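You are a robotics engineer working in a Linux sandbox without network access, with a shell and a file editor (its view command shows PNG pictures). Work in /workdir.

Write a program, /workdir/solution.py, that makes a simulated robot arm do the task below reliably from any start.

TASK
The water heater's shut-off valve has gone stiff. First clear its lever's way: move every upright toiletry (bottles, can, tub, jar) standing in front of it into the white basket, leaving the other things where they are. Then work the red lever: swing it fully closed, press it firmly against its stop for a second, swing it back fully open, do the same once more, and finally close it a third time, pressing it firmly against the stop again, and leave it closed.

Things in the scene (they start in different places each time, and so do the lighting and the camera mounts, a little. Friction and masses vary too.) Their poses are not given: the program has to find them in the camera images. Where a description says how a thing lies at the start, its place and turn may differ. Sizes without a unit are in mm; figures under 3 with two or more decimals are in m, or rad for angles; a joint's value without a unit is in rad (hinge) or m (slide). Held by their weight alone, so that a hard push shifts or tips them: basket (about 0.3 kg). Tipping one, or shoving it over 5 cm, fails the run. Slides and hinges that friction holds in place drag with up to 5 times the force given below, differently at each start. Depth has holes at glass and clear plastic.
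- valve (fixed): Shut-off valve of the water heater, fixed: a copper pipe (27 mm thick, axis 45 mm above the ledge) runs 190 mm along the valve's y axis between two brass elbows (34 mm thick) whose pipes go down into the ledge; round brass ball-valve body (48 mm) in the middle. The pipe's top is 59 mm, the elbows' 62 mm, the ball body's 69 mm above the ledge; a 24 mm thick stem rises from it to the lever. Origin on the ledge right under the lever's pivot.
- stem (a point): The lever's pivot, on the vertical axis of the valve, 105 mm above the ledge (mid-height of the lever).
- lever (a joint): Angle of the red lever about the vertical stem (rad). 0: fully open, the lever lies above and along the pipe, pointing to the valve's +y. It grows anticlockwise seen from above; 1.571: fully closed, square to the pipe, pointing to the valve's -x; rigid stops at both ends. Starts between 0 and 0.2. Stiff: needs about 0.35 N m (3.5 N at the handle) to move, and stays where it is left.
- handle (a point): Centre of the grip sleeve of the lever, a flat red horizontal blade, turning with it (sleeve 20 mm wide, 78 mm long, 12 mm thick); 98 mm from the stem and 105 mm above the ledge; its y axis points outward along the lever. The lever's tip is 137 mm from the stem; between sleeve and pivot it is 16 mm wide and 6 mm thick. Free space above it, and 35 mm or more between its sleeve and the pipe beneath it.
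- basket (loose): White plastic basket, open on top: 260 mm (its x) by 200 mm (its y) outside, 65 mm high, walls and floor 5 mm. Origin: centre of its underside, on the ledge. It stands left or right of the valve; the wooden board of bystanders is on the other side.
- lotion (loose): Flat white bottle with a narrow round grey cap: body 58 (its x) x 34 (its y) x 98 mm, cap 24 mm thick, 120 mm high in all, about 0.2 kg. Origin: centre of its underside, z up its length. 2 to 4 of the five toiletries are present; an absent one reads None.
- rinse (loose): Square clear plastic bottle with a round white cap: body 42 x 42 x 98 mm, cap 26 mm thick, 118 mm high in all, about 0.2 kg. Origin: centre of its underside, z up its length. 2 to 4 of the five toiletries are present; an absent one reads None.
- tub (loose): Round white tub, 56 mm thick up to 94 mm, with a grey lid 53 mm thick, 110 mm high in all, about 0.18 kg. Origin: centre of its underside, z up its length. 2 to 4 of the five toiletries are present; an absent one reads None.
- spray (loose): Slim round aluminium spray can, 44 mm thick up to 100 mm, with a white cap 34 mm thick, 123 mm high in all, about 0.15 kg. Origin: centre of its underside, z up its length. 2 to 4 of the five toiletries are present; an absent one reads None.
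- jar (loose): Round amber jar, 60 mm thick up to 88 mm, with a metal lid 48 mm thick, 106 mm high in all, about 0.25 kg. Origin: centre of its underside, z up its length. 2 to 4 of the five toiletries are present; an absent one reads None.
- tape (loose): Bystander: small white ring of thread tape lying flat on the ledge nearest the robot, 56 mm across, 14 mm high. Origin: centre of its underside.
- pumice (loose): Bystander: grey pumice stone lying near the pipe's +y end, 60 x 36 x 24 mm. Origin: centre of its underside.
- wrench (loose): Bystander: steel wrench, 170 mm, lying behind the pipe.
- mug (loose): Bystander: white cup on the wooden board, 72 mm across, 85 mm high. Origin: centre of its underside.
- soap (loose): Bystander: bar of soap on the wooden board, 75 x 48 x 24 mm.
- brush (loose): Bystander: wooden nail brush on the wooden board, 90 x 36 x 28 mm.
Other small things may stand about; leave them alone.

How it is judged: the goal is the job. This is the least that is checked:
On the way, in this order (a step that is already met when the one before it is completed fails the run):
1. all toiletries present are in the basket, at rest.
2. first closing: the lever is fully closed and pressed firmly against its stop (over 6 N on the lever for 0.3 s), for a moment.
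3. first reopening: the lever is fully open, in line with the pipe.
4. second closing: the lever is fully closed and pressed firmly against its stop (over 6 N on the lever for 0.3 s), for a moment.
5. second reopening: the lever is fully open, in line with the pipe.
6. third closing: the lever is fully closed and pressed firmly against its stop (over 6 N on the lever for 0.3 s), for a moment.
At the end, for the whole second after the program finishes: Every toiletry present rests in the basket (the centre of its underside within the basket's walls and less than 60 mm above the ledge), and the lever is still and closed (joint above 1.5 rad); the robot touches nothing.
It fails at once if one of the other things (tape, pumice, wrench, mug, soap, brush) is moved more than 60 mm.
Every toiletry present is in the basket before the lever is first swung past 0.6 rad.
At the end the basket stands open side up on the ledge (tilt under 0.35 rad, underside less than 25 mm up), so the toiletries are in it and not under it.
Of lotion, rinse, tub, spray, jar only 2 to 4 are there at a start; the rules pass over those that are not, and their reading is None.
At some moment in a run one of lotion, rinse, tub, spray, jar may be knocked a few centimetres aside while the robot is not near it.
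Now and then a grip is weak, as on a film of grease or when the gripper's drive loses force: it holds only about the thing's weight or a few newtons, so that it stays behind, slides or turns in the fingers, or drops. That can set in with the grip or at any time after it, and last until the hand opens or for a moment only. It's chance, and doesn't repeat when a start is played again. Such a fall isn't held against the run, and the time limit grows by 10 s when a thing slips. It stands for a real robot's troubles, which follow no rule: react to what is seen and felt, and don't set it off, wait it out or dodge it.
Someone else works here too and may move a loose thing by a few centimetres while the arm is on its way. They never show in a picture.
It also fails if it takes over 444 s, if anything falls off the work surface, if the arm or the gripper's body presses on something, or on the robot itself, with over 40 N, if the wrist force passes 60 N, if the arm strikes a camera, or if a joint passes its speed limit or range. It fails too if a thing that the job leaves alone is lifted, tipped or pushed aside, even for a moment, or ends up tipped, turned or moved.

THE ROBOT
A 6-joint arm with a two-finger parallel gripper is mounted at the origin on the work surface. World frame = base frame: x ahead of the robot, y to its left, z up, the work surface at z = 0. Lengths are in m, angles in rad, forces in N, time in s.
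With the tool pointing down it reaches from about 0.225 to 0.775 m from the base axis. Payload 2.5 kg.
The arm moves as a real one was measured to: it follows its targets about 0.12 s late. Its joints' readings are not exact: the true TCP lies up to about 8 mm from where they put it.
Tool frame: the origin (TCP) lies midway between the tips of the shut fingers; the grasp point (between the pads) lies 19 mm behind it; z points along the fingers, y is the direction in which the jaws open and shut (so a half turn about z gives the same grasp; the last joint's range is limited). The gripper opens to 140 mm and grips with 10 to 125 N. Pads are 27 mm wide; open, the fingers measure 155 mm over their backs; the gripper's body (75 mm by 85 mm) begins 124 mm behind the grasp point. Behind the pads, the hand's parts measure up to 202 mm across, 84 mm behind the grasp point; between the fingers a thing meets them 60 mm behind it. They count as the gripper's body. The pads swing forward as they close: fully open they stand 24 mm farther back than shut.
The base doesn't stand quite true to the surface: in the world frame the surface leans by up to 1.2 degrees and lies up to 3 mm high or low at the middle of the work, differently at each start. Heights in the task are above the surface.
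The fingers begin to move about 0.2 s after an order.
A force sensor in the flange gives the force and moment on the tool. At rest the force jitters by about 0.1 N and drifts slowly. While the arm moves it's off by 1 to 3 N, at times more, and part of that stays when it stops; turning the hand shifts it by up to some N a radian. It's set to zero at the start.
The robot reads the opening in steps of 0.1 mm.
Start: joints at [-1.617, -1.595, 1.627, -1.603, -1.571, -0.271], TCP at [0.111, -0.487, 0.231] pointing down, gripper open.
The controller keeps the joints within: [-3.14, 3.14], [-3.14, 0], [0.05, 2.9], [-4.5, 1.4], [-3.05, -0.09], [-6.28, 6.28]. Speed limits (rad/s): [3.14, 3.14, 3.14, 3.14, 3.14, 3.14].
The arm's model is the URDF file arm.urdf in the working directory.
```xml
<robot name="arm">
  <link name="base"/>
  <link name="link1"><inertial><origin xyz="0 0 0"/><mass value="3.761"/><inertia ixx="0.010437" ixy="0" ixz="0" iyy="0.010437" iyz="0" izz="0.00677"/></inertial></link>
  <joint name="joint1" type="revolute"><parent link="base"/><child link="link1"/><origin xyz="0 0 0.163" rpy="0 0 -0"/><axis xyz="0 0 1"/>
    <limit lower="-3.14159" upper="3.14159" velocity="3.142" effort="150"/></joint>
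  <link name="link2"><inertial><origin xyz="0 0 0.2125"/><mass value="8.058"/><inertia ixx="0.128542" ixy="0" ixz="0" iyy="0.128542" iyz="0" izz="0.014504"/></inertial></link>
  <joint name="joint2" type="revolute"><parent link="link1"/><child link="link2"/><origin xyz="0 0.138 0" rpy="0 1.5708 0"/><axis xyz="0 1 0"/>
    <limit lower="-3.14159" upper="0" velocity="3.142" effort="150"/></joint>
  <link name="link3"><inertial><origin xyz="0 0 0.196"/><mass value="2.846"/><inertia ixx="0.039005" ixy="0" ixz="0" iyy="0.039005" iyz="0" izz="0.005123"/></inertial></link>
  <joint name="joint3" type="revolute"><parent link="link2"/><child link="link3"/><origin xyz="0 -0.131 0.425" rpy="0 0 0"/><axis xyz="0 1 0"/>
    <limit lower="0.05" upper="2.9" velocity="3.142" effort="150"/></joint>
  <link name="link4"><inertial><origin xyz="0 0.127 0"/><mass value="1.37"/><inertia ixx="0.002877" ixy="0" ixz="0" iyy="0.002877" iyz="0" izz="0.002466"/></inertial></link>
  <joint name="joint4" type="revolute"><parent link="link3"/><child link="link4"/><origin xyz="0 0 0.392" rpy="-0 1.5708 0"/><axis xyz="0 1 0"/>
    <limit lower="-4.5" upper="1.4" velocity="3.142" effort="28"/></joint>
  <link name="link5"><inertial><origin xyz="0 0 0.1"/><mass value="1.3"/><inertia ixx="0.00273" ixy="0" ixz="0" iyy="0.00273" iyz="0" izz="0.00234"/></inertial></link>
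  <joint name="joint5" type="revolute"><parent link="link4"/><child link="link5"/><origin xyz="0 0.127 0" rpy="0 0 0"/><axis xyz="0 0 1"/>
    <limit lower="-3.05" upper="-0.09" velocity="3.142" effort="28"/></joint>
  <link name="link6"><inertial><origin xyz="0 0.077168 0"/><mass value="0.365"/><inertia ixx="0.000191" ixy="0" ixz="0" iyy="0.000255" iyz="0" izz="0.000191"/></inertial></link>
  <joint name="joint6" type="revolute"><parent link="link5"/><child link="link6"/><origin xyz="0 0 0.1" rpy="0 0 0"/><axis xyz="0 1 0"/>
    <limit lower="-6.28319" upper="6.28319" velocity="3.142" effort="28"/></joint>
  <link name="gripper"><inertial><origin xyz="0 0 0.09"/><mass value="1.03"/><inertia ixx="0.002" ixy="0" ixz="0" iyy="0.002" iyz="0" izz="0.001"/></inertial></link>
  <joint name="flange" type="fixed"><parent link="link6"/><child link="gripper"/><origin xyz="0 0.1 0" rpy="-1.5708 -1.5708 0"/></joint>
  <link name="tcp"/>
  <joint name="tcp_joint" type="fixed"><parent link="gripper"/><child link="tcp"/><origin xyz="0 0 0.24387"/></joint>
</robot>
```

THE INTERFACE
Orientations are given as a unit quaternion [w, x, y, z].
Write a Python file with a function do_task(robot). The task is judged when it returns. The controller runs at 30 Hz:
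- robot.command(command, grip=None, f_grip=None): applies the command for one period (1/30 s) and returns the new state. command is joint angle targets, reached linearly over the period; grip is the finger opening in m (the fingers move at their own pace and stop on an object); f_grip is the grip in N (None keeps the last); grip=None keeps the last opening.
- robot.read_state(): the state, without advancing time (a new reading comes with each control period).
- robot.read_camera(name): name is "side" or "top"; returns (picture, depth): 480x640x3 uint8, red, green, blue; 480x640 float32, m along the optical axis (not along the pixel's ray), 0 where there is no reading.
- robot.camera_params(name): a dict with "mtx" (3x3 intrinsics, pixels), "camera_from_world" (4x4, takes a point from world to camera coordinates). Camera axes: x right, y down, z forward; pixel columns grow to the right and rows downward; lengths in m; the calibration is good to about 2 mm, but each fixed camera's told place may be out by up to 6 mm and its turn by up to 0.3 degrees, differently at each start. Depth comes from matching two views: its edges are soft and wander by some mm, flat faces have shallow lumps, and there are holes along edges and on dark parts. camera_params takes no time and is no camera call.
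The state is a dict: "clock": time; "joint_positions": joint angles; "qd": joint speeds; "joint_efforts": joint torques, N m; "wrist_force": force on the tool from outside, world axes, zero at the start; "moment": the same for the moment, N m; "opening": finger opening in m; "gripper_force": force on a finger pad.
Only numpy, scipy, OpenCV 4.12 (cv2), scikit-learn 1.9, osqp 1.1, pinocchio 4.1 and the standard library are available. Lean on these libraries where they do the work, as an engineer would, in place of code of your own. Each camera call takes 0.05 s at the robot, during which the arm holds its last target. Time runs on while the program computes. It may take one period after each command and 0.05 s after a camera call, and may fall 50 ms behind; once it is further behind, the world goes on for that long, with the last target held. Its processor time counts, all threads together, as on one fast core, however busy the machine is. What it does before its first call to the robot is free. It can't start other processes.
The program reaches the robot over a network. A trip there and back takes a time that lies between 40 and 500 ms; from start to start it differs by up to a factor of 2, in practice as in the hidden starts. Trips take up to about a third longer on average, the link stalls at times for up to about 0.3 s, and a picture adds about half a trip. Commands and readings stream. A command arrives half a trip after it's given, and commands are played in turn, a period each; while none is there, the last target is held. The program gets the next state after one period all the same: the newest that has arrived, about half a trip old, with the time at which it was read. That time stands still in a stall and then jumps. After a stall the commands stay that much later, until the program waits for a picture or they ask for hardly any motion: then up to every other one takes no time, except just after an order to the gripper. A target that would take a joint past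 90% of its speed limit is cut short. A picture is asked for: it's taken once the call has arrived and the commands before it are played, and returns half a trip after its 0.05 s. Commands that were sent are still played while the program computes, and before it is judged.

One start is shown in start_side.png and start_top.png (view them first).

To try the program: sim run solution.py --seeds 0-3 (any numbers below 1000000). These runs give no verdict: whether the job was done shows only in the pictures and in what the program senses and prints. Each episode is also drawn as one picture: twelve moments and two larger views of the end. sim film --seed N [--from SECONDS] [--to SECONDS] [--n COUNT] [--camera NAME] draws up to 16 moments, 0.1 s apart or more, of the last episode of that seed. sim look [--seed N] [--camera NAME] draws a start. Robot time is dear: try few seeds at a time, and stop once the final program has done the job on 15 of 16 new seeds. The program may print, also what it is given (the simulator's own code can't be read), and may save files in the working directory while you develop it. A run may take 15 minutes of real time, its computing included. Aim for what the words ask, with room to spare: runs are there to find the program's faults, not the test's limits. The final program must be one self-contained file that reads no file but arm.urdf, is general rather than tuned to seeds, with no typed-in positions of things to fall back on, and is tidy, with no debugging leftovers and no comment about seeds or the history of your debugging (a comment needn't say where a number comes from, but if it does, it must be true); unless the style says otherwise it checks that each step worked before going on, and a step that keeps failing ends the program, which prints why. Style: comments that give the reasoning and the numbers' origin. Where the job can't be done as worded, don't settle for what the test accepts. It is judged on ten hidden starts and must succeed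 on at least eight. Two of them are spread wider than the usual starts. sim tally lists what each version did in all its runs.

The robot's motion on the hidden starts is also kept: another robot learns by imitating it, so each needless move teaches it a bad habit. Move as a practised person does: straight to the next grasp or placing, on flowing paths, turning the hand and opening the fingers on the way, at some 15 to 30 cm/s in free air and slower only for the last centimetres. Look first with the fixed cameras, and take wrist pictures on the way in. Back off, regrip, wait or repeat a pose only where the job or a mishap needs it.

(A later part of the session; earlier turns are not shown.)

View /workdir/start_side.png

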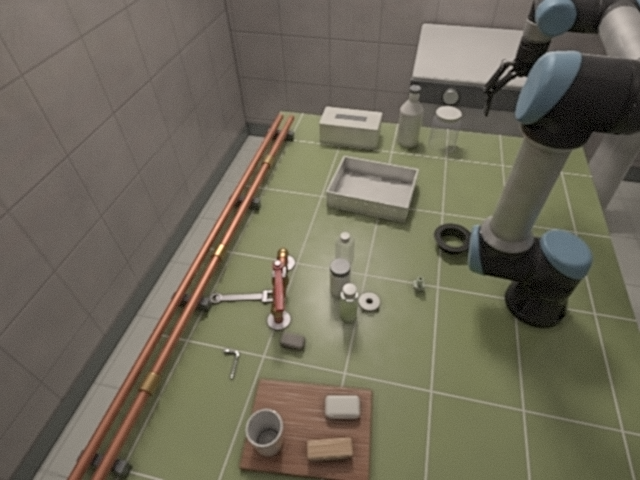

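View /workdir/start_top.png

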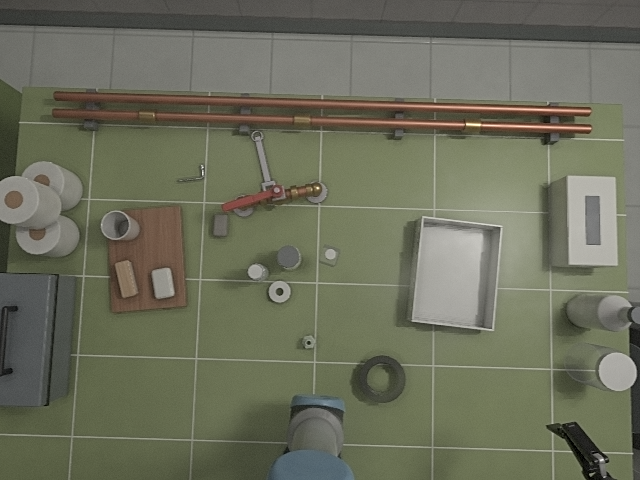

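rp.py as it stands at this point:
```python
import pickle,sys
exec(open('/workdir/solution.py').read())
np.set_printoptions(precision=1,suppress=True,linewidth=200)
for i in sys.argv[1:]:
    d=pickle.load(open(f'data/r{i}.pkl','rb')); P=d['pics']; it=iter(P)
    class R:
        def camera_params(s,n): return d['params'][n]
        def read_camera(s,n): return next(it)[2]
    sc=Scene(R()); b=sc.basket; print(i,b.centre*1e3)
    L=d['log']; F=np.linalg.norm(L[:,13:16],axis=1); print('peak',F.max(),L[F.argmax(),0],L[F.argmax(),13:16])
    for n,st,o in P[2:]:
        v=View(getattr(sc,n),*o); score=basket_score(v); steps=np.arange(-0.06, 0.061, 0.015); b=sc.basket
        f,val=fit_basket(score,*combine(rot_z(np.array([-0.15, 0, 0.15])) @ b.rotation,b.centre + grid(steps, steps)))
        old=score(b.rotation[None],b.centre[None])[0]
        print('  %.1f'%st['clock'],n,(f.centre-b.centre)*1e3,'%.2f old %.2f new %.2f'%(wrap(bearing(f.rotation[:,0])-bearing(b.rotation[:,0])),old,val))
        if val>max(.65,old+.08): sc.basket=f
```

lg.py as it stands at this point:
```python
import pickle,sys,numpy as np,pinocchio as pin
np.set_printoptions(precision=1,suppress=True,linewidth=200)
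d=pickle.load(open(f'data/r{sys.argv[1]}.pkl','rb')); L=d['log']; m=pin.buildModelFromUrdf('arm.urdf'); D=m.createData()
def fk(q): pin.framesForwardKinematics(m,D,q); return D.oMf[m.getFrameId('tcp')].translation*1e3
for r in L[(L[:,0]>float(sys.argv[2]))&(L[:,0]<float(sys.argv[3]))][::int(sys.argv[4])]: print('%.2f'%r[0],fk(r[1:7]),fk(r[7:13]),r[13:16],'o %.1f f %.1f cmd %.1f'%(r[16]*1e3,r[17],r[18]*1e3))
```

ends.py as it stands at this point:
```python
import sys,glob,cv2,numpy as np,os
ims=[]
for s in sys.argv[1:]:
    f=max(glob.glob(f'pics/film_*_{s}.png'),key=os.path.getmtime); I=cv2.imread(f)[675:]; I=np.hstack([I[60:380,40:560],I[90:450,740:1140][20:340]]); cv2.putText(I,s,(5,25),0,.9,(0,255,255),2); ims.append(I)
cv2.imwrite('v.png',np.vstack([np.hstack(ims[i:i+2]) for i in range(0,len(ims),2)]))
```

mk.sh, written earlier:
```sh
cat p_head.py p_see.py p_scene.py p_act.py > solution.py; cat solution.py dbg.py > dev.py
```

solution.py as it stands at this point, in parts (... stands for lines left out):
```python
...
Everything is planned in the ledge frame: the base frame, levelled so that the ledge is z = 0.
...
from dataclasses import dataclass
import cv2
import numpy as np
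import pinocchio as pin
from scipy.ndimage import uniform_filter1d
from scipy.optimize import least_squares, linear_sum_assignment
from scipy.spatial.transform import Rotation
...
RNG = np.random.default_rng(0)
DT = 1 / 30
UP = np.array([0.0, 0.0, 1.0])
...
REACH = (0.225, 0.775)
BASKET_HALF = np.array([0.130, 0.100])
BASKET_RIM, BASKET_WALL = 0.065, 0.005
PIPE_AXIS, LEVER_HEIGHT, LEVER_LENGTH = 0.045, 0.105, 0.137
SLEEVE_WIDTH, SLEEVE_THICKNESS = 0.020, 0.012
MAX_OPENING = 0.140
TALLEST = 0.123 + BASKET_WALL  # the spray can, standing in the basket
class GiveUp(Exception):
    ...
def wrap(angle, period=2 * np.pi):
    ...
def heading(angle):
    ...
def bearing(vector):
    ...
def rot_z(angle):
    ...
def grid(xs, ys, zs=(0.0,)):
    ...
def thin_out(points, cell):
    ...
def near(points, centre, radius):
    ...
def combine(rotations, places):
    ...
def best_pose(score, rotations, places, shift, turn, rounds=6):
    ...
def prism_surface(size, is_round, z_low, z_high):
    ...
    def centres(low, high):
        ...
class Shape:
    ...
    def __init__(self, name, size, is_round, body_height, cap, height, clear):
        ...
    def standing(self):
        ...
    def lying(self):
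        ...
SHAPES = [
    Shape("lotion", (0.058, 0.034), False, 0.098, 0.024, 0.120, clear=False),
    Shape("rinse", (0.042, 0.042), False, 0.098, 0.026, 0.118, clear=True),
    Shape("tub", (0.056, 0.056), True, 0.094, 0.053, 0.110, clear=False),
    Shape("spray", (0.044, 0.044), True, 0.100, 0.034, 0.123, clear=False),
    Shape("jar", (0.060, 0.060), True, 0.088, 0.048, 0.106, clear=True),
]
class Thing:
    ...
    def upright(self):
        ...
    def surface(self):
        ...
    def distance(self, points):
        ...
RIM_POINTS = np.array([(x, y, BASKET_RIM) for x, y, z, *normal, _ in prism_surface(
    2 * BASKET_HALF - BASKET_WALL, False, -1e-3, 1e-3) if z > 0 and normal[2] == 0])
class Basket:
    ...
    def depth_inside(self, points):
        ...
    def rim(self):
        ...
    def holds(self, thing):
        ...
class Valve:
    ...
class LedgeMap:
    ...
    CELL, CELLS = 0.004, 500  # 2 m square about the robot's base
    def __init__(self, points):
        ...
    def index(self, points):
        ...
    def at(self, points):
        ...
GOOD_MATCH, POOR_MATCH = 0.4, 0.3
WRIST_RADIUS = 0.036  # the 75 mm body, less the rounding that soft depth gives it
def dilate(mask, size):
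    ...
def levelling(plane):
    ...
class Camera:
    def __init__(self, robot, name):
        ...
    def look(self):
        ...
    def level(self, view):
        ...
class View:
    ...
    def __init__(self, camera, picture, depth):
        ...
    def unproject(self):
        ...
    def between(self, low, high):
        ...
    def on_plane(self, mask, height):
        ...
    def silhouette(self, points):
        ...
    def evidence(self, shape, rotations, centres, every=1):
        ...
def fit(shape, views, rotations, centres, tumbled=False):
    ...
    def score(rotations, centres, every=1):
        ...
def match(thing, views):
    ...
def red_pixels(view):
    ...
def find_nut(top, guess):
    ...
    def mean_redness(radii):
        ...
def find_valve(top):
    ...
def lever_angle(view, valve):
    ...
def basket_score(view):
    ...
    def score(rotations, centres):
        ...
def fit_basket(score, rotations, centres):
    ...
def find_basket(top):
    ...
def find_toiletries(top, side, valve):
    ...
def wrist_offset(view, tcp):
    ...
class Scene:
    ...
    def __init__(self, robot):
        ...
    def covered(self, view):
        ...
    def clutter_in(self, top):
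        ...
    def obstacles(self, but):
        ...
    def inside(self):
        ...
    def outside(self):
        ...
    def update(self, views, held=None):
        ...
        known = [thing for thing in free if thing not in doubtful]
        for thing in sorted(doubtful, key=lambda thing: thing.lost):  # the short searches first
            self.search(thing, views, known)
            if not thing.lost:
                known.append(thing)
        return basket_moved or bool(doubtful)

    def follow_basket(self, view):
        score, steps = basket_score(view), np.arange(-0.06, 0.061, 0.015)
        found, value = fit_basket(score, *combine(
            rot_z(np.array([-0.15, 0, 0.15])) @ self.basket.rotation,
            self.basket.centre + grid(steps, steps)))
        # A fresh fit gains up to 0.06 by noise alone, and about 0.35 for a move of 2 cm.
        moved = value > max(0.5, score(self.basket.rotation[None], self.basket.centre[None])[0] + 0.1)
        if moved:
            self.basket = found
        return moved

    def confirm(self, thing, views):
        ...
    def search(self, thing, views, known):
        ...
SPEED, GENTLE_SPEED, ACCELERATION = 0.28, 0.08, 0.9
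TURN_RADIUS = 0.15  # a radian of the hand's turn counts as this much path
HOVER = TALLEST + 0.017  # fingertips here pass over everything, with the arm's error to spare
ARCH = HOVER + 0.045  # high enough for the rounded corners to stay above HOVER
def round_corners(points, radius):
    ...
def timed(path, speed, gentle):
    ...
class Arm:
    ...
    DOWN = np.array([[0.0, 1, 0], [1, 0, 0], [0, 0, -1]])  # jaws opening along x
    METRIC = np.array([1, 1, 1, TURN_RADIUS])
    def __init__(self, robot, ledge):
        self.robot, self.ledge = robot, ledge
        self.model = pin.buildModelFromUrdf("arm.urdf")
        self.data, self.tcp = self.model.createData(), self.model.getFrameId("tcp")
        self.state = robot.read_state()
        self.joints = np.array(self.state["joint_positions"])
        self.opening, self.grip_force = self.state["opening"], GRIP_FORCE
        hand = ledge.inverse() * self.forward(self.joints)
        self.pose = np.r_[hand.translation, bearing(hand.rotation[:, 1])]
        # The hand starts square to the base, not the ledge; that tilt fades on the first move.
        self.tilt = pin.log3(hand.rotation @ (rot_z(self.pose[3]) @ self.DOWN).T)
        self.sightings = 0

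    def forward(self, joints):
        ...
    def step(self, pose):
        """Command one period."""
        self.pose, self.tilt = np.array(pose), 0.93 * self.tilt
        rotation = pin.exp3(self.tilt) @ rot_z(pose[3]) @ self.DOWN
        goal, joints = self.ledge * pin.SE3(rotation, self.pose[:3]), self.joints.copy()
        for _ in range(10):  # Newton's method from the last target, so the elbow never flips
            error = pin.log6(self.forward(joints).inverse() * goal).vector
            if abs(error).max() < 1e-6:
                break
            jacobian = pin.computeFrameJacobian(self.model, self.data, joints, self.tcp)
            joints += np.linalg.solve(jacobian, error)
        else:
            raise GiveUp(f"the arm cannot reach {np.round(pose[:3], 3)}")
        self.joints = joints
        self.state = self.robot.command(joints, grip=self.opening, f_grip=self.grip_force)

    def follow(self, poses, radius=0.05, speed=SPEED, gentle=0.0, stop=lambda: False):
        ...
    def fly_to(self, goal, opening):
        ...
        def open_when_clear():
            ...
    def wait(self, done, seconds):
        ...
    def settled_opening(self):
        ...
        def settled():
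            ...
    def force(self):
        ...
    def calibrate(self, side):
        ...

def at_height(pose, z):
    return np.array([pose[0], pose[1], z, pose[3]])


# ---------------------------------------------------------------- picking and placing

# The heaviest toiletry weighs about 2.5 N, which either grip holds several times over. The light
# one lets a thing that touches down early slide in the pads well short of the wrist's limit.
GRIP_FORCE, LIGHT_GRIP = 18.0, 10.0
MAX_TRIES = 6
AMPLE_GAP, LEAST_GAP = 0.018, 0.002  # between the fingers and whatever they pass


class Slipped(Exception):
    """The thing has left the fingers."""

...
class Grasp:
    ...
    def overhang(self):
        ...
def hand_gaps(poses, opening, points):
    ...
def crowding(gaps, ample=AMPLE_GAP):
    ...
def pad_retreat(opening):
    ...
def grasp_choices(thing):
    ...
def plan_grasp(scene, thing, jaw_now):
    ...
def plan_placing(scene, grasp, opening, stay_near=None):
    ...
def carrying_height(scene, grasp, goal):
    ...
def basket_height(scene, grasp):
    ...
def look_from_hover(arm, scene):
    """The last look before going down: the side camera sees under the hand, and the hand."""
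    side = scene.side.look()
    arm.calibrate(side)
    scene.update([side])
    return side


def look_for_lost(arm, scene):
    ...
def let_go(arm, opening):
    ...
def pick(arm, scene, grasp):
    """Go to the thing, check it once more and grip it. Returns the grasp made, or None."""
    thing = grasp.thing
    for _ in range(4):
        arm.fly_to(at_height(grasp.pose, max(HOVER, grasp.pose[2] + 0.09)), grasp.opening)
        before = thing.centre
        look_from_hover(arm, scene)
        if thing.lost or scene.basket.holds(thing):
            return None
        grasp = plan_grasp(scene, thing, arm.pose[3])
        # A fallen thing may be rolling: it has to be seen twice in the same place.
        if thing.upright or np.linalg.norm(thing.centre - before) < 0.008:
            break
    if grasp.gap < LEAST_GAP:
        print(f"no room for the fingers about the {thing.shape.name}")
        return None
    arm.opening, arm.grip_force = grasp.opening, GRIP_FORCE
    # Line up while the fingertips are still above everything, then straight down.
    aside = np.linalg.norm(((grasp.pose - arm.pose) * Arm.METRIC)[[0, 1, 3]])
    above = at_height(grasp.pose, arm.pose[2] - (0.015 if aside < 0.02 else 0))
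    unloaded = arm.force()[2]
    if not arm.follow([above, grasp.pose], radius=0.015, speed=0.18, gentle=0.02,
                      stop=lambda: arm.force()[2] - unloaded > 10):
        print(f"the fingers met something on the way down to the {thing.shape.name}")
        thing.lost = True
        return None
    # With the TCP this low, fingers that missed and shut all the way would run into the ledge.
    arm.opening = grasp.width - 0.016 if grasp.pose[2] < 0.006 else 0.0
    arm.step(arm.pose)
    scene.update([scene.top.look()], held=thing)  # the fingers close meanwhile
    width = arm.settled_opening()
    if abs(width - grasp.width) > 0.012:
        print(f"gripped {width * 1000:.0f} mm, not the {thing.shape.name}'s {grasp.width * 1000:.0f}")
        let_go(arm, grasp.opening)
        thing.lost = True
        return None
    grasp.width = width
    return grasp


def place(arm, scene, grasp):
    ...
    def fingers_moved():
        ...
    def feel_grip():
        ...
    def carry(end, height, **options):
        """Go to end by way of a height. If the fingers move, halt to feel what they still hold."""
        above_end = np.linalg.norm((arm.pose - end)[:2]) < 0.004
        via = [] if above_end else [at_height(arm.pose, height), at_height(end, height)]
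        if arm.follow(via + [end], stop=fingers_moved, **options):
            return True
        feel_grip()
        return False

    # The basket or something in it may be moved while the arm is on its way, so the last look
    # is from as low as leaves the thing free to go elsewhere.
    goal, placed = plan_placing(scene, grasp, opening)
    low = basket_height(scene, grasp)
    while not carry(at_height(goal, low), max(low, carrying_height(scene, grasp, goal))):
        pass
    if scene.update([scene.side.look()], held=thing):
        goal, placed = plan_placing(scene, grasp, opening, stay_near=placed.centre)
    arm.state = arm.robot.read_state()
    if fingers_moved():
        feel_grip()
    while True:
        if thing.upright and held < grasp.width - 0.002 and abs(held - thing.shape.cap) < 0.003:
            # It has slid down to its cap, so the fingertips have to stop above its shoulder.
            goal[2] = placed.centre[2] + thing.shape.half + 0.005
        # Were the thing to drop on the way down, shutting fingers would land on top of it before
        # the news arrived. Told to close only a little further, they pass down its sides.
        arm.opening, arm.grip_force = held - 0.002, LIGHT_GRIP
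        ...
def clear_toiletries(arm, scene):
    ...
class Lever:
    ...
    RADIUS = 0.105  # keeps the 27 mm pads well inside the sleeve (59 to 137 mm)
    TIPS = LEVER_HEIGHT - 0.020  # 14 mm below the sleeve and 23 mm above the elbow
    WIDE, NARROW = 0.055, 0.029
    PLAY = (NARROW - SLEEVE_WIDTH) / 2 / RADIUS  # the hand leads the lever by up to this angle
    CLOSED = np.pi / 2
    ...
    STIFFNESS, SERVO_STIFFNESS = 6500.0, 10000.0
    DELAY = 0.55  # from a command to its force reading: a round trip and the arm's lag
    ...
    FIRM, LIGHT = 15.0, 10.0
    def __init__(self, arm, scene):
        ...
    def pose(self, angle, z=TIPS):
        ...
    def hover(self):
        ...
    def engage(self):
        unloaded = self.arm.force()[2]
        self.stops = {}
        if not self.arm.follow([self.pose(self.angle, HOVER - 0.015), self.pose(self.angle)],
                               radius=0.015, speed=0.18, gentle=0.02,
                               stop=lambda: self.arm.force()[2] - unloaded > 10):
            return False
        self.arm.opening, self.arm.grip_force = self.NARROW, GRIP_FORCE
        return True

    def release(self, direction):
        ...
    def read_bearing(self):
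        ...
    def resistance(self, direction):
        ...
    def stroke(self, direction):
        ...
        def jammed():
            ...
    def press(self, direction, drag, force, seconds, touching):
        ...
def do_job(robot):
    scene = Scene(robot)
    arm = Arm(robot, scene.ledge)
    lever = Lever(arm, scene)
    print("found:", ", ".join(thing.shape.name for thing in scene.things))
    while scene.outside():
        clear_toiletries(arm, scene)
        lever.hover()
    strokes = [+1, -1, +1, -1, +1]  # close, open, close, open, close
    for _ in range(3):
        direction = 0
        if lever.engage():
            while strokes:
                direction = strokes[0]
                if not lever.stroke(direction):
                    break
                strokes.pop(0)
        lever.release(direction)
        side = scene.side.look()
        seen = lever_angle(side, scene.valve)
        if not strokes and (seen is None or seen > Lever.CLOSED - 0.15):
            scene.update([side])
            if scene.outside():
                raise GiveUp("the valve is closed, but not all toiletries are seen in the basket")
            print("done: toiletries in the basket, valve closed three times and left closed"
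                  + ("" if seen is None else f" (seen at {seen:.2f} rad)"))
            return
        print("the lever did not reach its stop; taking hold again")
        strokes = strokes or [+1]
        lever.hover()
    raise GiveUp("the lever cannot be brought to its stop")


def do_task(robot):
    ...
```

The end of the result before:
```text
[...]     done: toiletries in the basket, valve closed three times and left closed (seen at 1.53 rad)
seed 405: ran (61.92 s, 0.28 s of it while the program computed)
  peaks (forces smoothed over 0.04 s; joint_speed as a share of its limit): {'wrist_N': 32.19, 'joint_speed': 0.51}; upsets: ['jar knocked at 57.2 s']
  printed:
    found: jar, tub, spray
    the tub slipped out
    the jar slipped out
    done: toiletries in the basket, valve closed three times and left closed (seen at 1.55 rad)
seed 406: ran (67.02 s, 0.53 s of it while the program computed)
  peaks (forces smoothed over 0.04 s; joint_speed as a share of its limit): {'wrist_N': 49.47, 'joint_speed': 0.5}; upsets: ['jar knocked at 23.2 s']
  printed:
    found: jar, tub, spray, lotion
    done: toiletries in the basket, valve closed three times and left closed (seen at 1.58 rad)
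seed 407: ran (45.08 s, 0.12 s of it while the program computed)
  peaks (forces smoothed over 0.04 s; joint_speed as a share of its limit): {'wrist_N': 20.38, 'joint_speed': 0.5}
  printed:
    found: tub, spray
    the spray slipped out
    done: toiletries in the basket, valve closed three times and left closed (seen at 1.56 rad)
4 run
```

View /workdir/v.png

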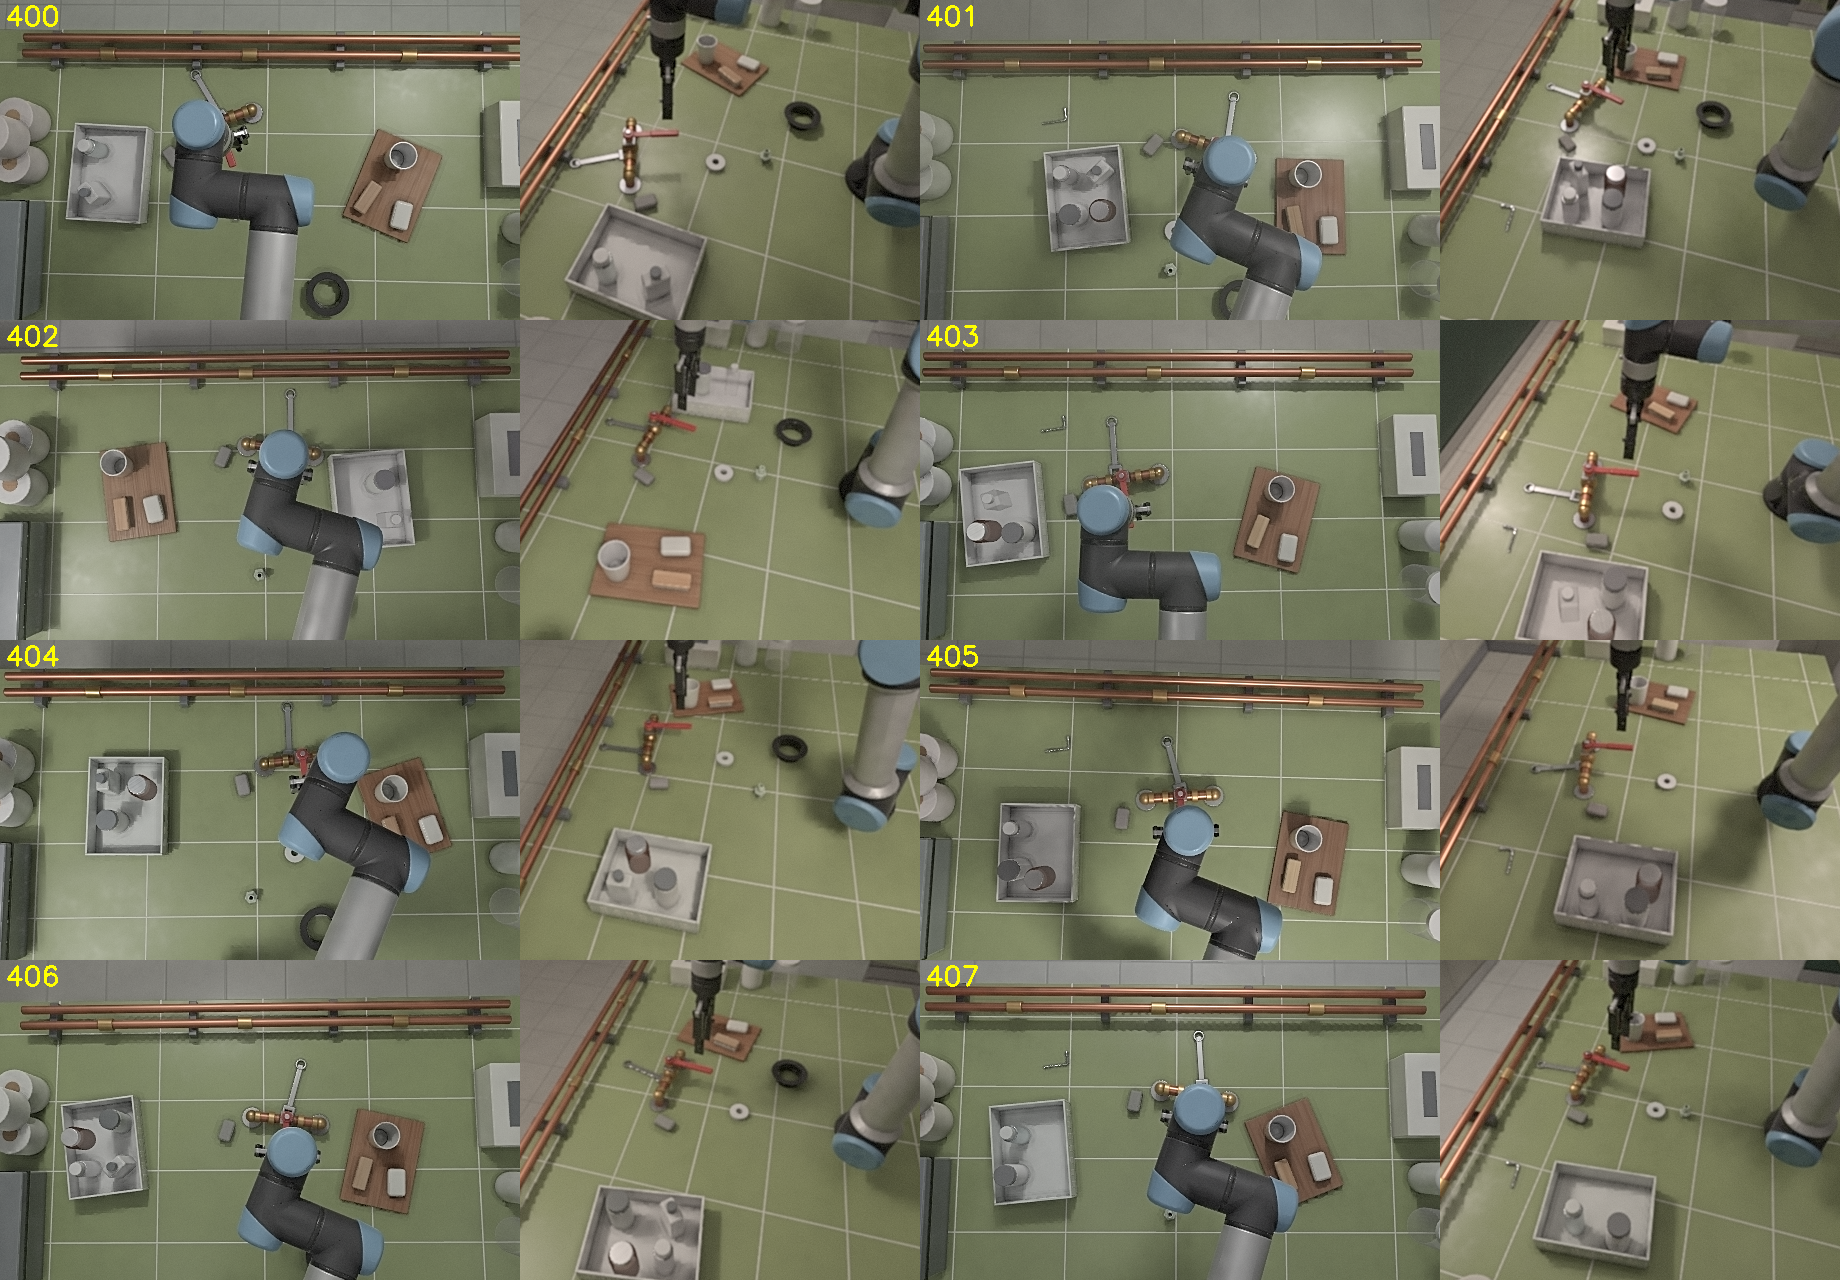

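```bash
cd /workdir; cp pics/$(ls -t pics | grep _406 | head -1) f406.png; sim run dev.py --seeds 406 | tee o.txt | grep -v -e wrist_off; for i in $(grep ID o.txt | awk '{print $2}'); do python rp.py $i | grep peak; done
```

```text
seed 406: ran (66.76 s, 0.33 s of it while the program computed)
  peaks (forces smoothed over 0.04 s; joint_speed as a share of its limit): {'wrist_N': 32.56, 'joint_speed': 0.5}; upsets: ['jar knocked at 23.2 s']
  printed:
    found: jar, tub, spray, lotion
    6.8 pick ('jar', ([510, 32, 44], 'w', 59, 'gap', 18, 'F', 18.4)) (224ms)
    6.8 plan_placing ([30, 30, 50], -0.26) (24ms)
    16.6 pick ('tub', ([421, 49, 48], 'w', 55, 'gap', 33, 'F', 17.9)) (220ms)
    16.6 plan_placing ([60, -45, 53], -0.26) (30ms)
    24.5 search ('jar', ['side'], [536, 505, 49], [0.0, 0.0, 1.0], '0.81 0.88', np.True_) (50ms)
    26.3 pick ('spray', ([427, -47, 61], 'w', 43, 'gap', 54, 'F', 18.4)) (314ms)
    26.3 plan_placing ([-60, 45, 56], -0.52) (35ms)
    35.4 search ('spray', ['side'], [454, 480, 55], [0.0, 0.0, 1.0], '0.76 0.90', np.True_) (38ms)
    37.2 pick ('lotion', ([408, -142, 58], 'w', 33, 'gap', 57, 'F', 18.2)) (314ms)
    37.2 plan_placing ([-60, -45, 55], -0.79) (23ms)
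    45.5 lever_angle (0.05, 0.056) (6ms)
    51.2 press (True, 1, 'drag 9.4 felt 15.7 pad 26.7', 'angle 1.644') (130ms)
    54.5 press (True, -1, 'drag 12.1 felt 10.6 pad 21.6', 'angle -0.015') (67ms)
    57.8 press (True, 1, 'drag 9.1 felt 13.8 pad 25.2', 'angle 1.644') (52ms)
    60.1 press (True, -1, 'drag 11.8 felt 10.3 pad 20.9', 'angle -0.013') (14ms)
    63.8 press (True, 1, 'drag 9.1 felt 14.7 pad 26.2', 'angle 1.644') (76ms)
    65.3 lever_angle (1.566, 0.056) (7ms)
    done: toiletries in the basket, valve closed three times and left closed (seen at 1.57 rad)
    ID 26602
seed 406 drawn, picture: /workdir/pics/film_84_406.png
1 run
peak 34.8102833359228 54.8083 [-31.  -11.1  11.3]
```

```bash
cd /workdir; python lg.py 26602 10 12 5; python - <<'E'
s=open('solution.py').read()
def rep(a,b):
    global s
    assert s.count(a)==1,a
    s=s.replace(a,b)
rep('''# The heaviest toiletry weighs about 2.5 N, which either grip holds several times over. The light
# one lets a thing that touches down early slide in the pads well short of the wrist's limit.
GRIP_FORCE, LIGHT_GRIP = 18.0, 10.0
''','''# The heaviest toiletry weighs about 2.5 N, which this holds many times over. No more is used, as
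# a thing that has slid down touches the floor early and must then slide back up through the pads
# well short of the wrist's 60 N.
GRIP_FORCE = 12.0
''')
rep("arm.opening, arm.grip_force = held - 0.002, LIGHT_GRIP","arm.opening = held - 0.002")
rep("arm.opening, arm.grip_force = grasp.opening, GRIP_FORCE","arm.opening = grasp.opening")
rep("self.arm.opening, self.arm.grip_force = self.NARROW, GRIP_FORCE","self.arm.opening = self.NARROW")
rep('self.opening, self.grip_force = self.state["opening"], GRIP_FORCE','self.opening = self.state["opening"]')
rep("f_grip=self.grip_force","f_grip=GRIP_FORCE")
open('solution.py','w').write(s)
E
sh mk.sh; cat >> dev.py <<'E'
_pp=plan_placing
def plan_placing(*a,**k):
    pose,t=_pp(*a,**k); pose[2]-=0.012; return pose,t
E
sim run dev.py --seeds 302 | grep -v -e wrist_off;  sed 's/^GRIP_FORCE = 12.0/GRIP_FORCE = 18.0/; s/^        lever.hover()/        return/' dev.py > drop.py; sim run drop.py --seeds 302 | head -2
```

```text
10.06 [543.7 468.5 124.4] [543.6 468.5 125.5] [ 0.1 -0.7 -1.7] o 59.2 f 18.4 cmd 57.3
10.23 [543.5 468.7 106.9] [543.6 468.5 125.5] [-0.  -0.2 -1.7] o 59.2 f 18.4 cmd 57.3
10.38 [543.2 469.1  79.3] [543.6 468.5 125.5] [ 0.2 -0.2 -1.2] o 59.2 f 18.4 cmd 57.3
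10.56 [543.1 469.2  64.4] [543.7 468.6 122.1] [-0.4  0.4 -0.7] o 59.2 f 18.3 cmd 57.3
10.73 [543.  469.3  55.3] [543.5 468.8 101.4] [-1.3 -0.8 -2.4] o 59.2 f 18.4 cmd 57.3
11.52 [543.  469.3  55. ] [543.  469.3  54.8] [-0.3 -0.4  0.5] o 81.1 f 0.0 cmd 81.3
11.69 [543.1 469.2  63.8] [543.  469.3  54.8] [-0.6 -0.4  0.8] o 81.4 f 0.0 cmd 81.3
11.88 [543.4 468.9  96. ] [543.  469.3  54.8] [-0.1 -0.1  0.3] o 81.4 f 0.0 cmd 81.3
seed 302: ran (45.68 s, 0.23 s of it while the program computed)
  peaks (forces smoothed over 0.04 s; joint_speed as a share of its limit): {'wrist_N': 38.77, 'joint_speed': 0.5}; upsets: ['basket was moved 35 mm at 9.1 s']
  printed:
    found: jar, spray
    7.0 pick ('spray', ([521, 27, 61], 'w', 43, 'gap', 48, 'F', 13.4)) (136ms)
    7.0 plan_placing ([45, 30, 56], -0.0) (12ms)
    10.2 basket moved side [-35  12   0]
    10.2 plan_placing ([45, 30, 56], -0.0) (11ms)
    17.1 pick ('jar', ([637, -20, 44], 'w', 59, 'gap', 23, 'F', 12.8)) (118ms)
    17.1 plan_placing ([-45, -45, 50], -0.0) (16ms)
    24.9 lever_angle (0.128, 0.165) (6ms)
    29.9 press (True, 1, 'drag 7.4 felt 15.8 pad 21.2', 'angle 1.602') (38ms)
    33.6 press (True, -1, 'drag 6.2 felt 9.2 pad 15.2', 'angle -0.045') (23ms)
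    37.0 press (True, 1, 'drag 7.3 felt 14.6 pad 19.2', 'angle 1.601') (16ms)
    39.3 press (True, -1, 'drag 6.1 felt 8.1 pad 13.9', 'angle -0.039') (5ms)
    42.6 press (True, 1, 'drag 7.7 felt 14.1 pad 19.8', 'angle 1.602') (16ms)
    44.2 lever_angle (1.514, 0.165) (5ms)
    done: toiletries in the basket, valve closed three times and left closed (seen at 1.51 rad)
    ID 91008
seed 302 drawn, picture: /workdir/pics/film_85_302.png
1 run
seed 302: ran (23.98 s, 0.23 s of it while the program computed)
  peaks (forces smoothed over 0.04 s; joint_speed as a share of its limit): {'wrist_N': 52.88, 'joint_speed': 0.24}; upsets: ['basket was moved 35 mm at 9.1 s']
```

```bash
cd /workdir; sim run solution.py --seeds 500-503 | grep -v drawn; sim run solution.py --seeds 504-507 | grep -v drawn; python ends.py $(seq 500 507)
```

View /workdir/v.png

```text
seed 500: ran (50.66 s, 0.31 s of it while the program computed)
  peaks (forces smoothed over 0.04 s; joint_speed as a share of its limit): {'wrist_N': 28.38, 'joint_speed': 0.47}; upsets: ['basket was moved 22 mm at 5.8 s']
  printed:
    found: tub, jar, spray
    done: toiletries in the basket, valve closed three times and left closed (seen at 1.55 rad)
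seed 501: ran (59.95 s, 0.41 s of it while the program computed)
  peaks (forces smoothed over 0.04 s; joint_speed as a share of its limit): {'wrist_N': 28.92, 'joint_speed': 0.5}; upsets: ['jar knocked at 12.2 s']
  printed:
    found: rinse, jar, spray, lotion
    done: toiletries in the basket, valve closed three times and left closed (seen at 1.58 rad)
seed 502: ran (62.22 s, 0.23 s of it while the program computed)
  peaks (forces smoothed over 0.04 s; joint_speed as a share of its limit): {'wrist_N': 34.89, 'joint_speed': 0.49}; upsets: ['basket was moved 20 mm at 5.3 s', 'rinse knocked at 50.3 s']
  printed:
    found: spray, jar, tub, rinse
    done: toiletries in the basket, valve closed three times and left closed (seen at 1.56 rad)
seed 503: ran (60.11 s, 0.31 s of it while the program computed)
  peaks (forces smoothed over 0.04 s; joint_speed as a share of its limit): {'wrist_N': 22.29, 'joint_speed': 0.5}; upsets: ['jar knocked at 50.4 s']
  printed:
    found: lotion, jar, rinse, spray
    done: toiletries in the basket, valve closed three times and left closed (seen at 1.55 rad)
4 run
seed 504: ran (40.33 s, 0.23 s of it while the program computed)
  peaks (forces smoothed over 0.04 s; joint_speed as a share of its limit): {'wrist_N': 27.27, 'joint_speed': 0.49}
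  printed:
    found: rinse, jar
    done: toiletries in the basket, valve closed three times and left closed (seen at 1.56 rad)
seed 505: ran (52.43 s, 0.31 s of it while the program computed)
  peaks (forces smoothed over 0.04 s; joint_speed as a share of its limit): {'wrist_N': 23.37, 'joint_speed': 0.5}; upsets: ['tub knocked at 30.4 s']
  printed:
    found: rinse, tub, lotion
    done: toiletries in the basket, valve closed three times and left closed (seen at 1.55 rad)
seed 506: ran (61.3 s, 0.36 s of it while the program computed)
  peaks (forces smoothed over 0.04 s; joint_speed as a share of its limit): {'wrist_N': 24.47, 'joint_speed': 0.48}; upsets: ['basket was moved 34 mm at 8.3 s', 'jar knocked at 32.4 s']
  printed:
    found: tub, lotion, jar
    giving up: the valve is closed, but not all toiletries are seen in the basket
seed 507: ran (43.4 s, 0.26 s of it while the program computed)
  peaks (forces smoothed over 0.04 s; joint_speed as a share of its limit): {'wrist_N': 26.62, 'joint_speed': 0.48}; upsets: ['tub knocked at 20.5 s']
  printed:
    found: tub, rinse
    done: toiletries in the basket, valve closed three times and left closed (seen at 1.53 rad)
4 run
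```

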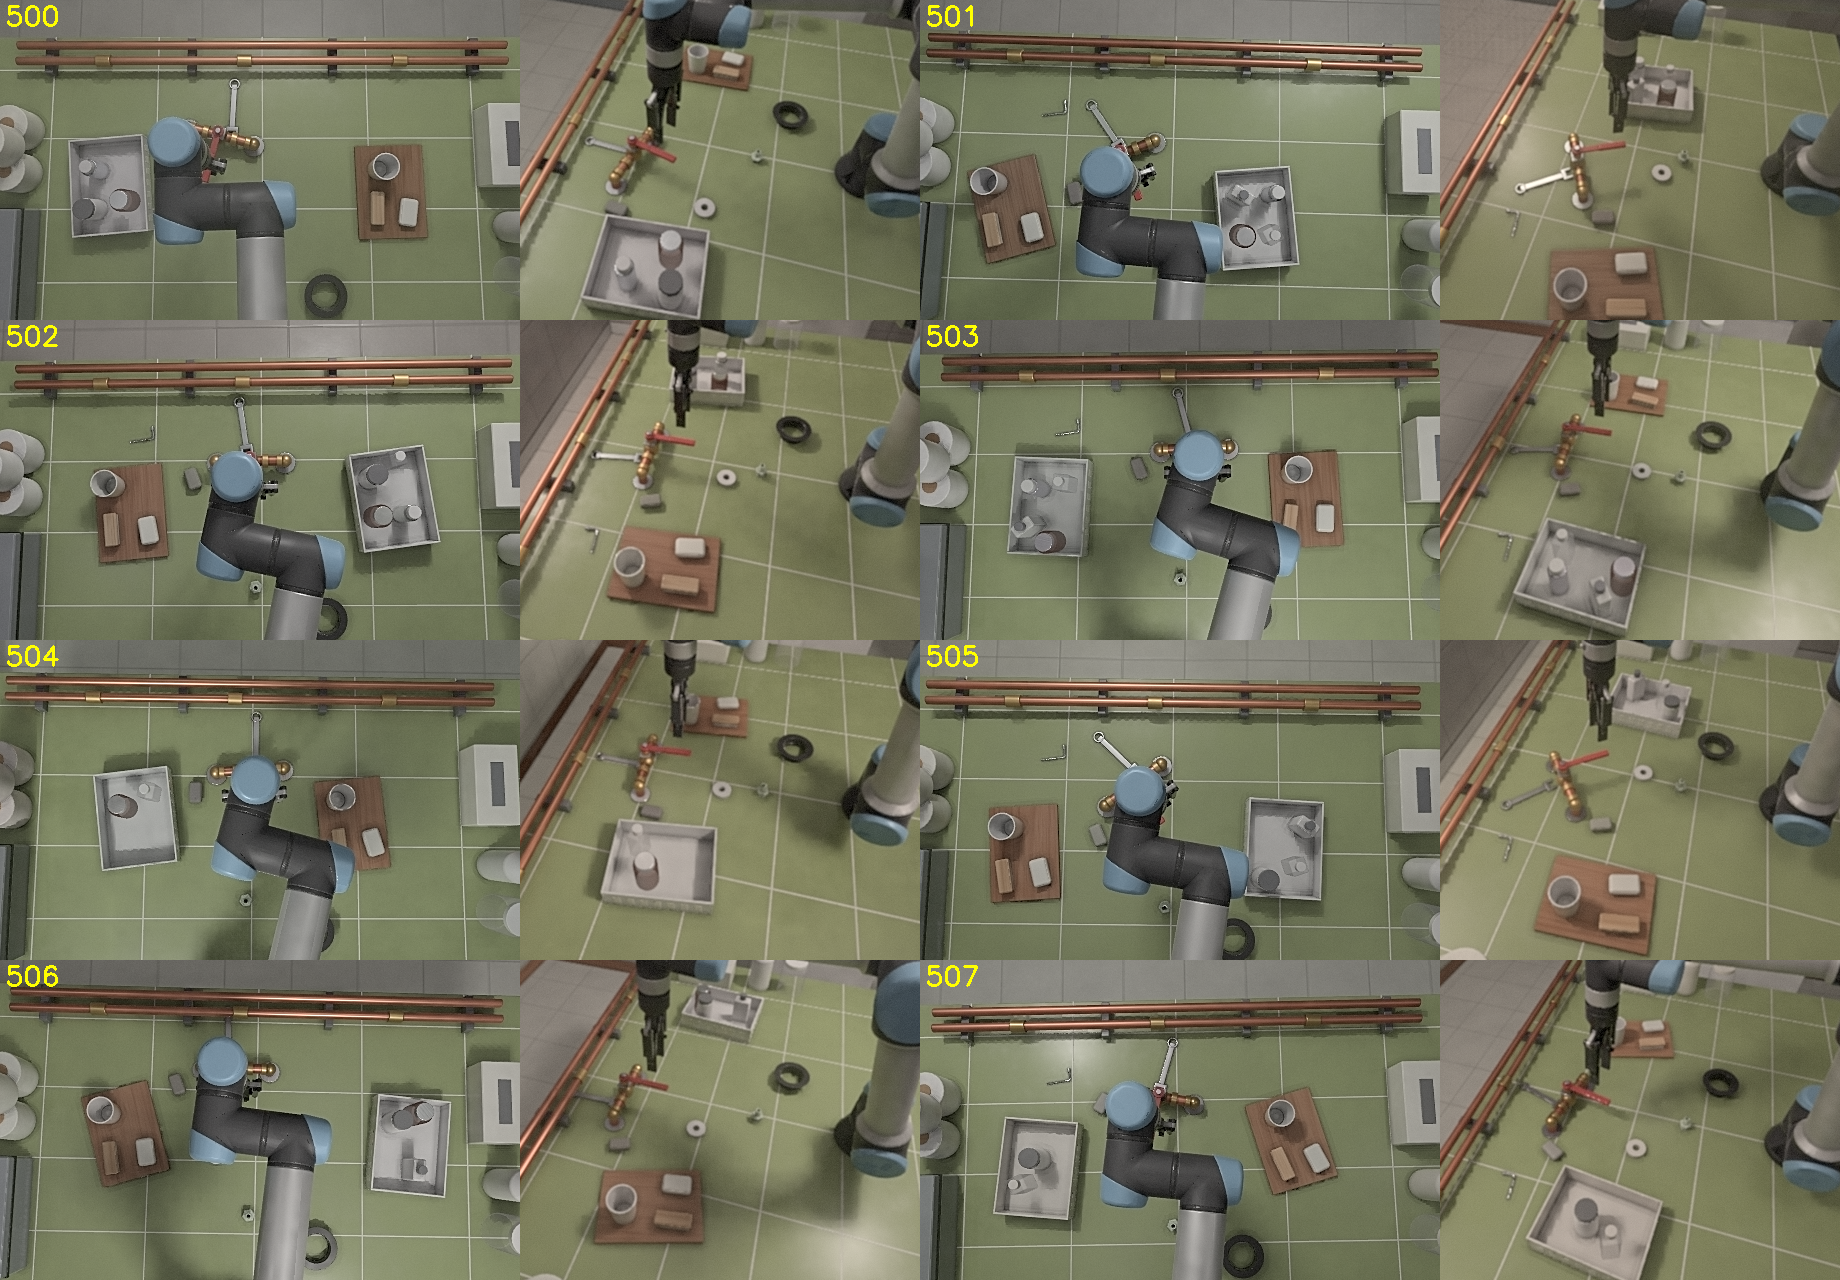

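```bash
cd /workdir; python - <<'E'
s=open('solution.py').read()
def rep(a,b):
    global s
    assert s.count(a)==1,a
    s=s.replace(a,b)
rep('''    def follow_basket(self, view):''','''    def update_from_side(self, side):
        """Things can hide each other from the side, so if one goes missing, add the top view."""
        self.update([side])
        if any(thing.lost for thing in self.things):
            self.update([self.top.look(), side])

    def follow_basket(self, view):''')
rep("    arm.calibrate(side)\n    scene.update([side])\n","    arm.calibrate(side)\n    scene.update_from_side(side)\n")
rep("            scene.update([side])\n            if scene.outside","            scene.update_from_side(side)\n            if scene.outside")
open('solution.py','w').write(s)
E
sim run solution.py --seeds 506 | grep -v drawn; sim run solution.py --seeds 600-603 | grep -v drawn; sim run solution.py --seeds 604-607 | grep -v drawn; python ends.py $(seq 600 607)
```

View /workdir/v.png

```text
seed 506: ran (55.09 s, 0.28 s of it while the program computed)
  peaks (forces smoothed over 0.04 s; joint_speed as a share of its limit): {'wrist_N': 25.5, 'joint_speed': 0.48}; upsets: ['basket was moved 34 mm at 8.1 s', 'jar knocked at 32.1 s']
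  printed:
    found: tub, lotion, jar
    done: toiletries in the basket, valve closed three times and left closed (seen at 1.53 rad)
1 run
seed 600: ran (58.25 s, 0.28 s of it while the program computed)
  peaks (forces smoothed over 0.04 s; joint_speed as a share of its limit): {'wrist_N': 28.06, 'joint_speed': 0.49}; upsets: ['spray knocked at 14.7 s']
  printed:
    found: jar, tub, spray, rinse
    done: toiletries in the basket, valve closed three times and left closed (seen at 1.55 rad)
seed 601: ran (41.71 s, 0.2 s of it while the program computed)
  peaks (forces smoothed over 0.04 s; joint_speed as a share of its limit): {'wrist_N': 30.0, 'joint_speed': 0.49}
  printed:
    found: tub, spray
    done: toiletries in the basket, valve closed three times and left closed (seen at 1.53 rad)
seed 602: ran (52.58 s, 0.28 s of it while the program computed)
  peaks (forces smoothed over 0.04 s; joint_speed as a share of its limit): {'wrist_N': 30.59, 'joint_speed': 0.49}
  printed:
    found: jar, rinse, lotion
    done: toiletries in the basket, valve closed three times and left closed (seen at 1.53 rad)
seed 603: ran (64.9 s, 0.31 s of it while the program computed)
  peaks (forces smoothed over 0.04 s; joint_speed as a share of its limit): {'wrist_N': 43.59, 'joint_speed': 0.5}
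  printed:
    found: tub, rinse, jar, lotion
    done: toiletries in the basket, valve closed three times and left closed (seen at 1.53 rad)
4 run
seed 604: ran (45.61 s, 0.2 s of it while the program computed)
  peaks (forces smoothed over 0.04 s; joint_speed as a share of its limit): {'wrist_N': 26.51, 'joint_speed': 0.49}; upsets: ['basket was moved 19 mm at 8.2 s', 'lotion knocked at 43.7 s']
  printed:
    found: lotion, tub
    done: toiletries in the basket, valve closed three times and left closed (seen at 1.57 rad)
seed 605: ran (59.33 s, 0.25 s of it while the program computed)
  peaks (forces smoothed over 0.04 s; joint_speed as a share of its limit): {'wrist_N': 27.47, 'joint_speed': 0.5}
  printed:
    found: tub, spray, jar
    the jar slipped out
    done: toiletries in the basket, valve closed three times and left closed (seen at 1.57 rad)
seed 606: ran (62.1 s, 0.28 s of it while the program computed)
  peaks (forces smoothed over 0.04 s; joint_speed as a share of its limit): {'wrist_N': 41.34, 'joint_speed': 0.49}; upsets: ['basket was moved 31 mm at 4.6 s', 'rinse knocked at 55.7 s']
  printed:
    found: tub, spray, rinse, lotion
    done: toiletries in the basket, valve closed three times and left closed (seen at 1.53 rad)
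seed 607: ran (45.68 s, 0.21 s of it while the program computed)
  peaks (forces smoothed over 0.04 s; joint_speed as a share of its limit): {'wrist_N': 24.35, 'joint_speed': 0.49}; upsets: ['basket was moved 21 mm at 8.1 s']
  printed:
    found: spray, jar
    done: toiletries in the basket, valve closed three times and left closed (seen at 1.57 rad)
4 run
```

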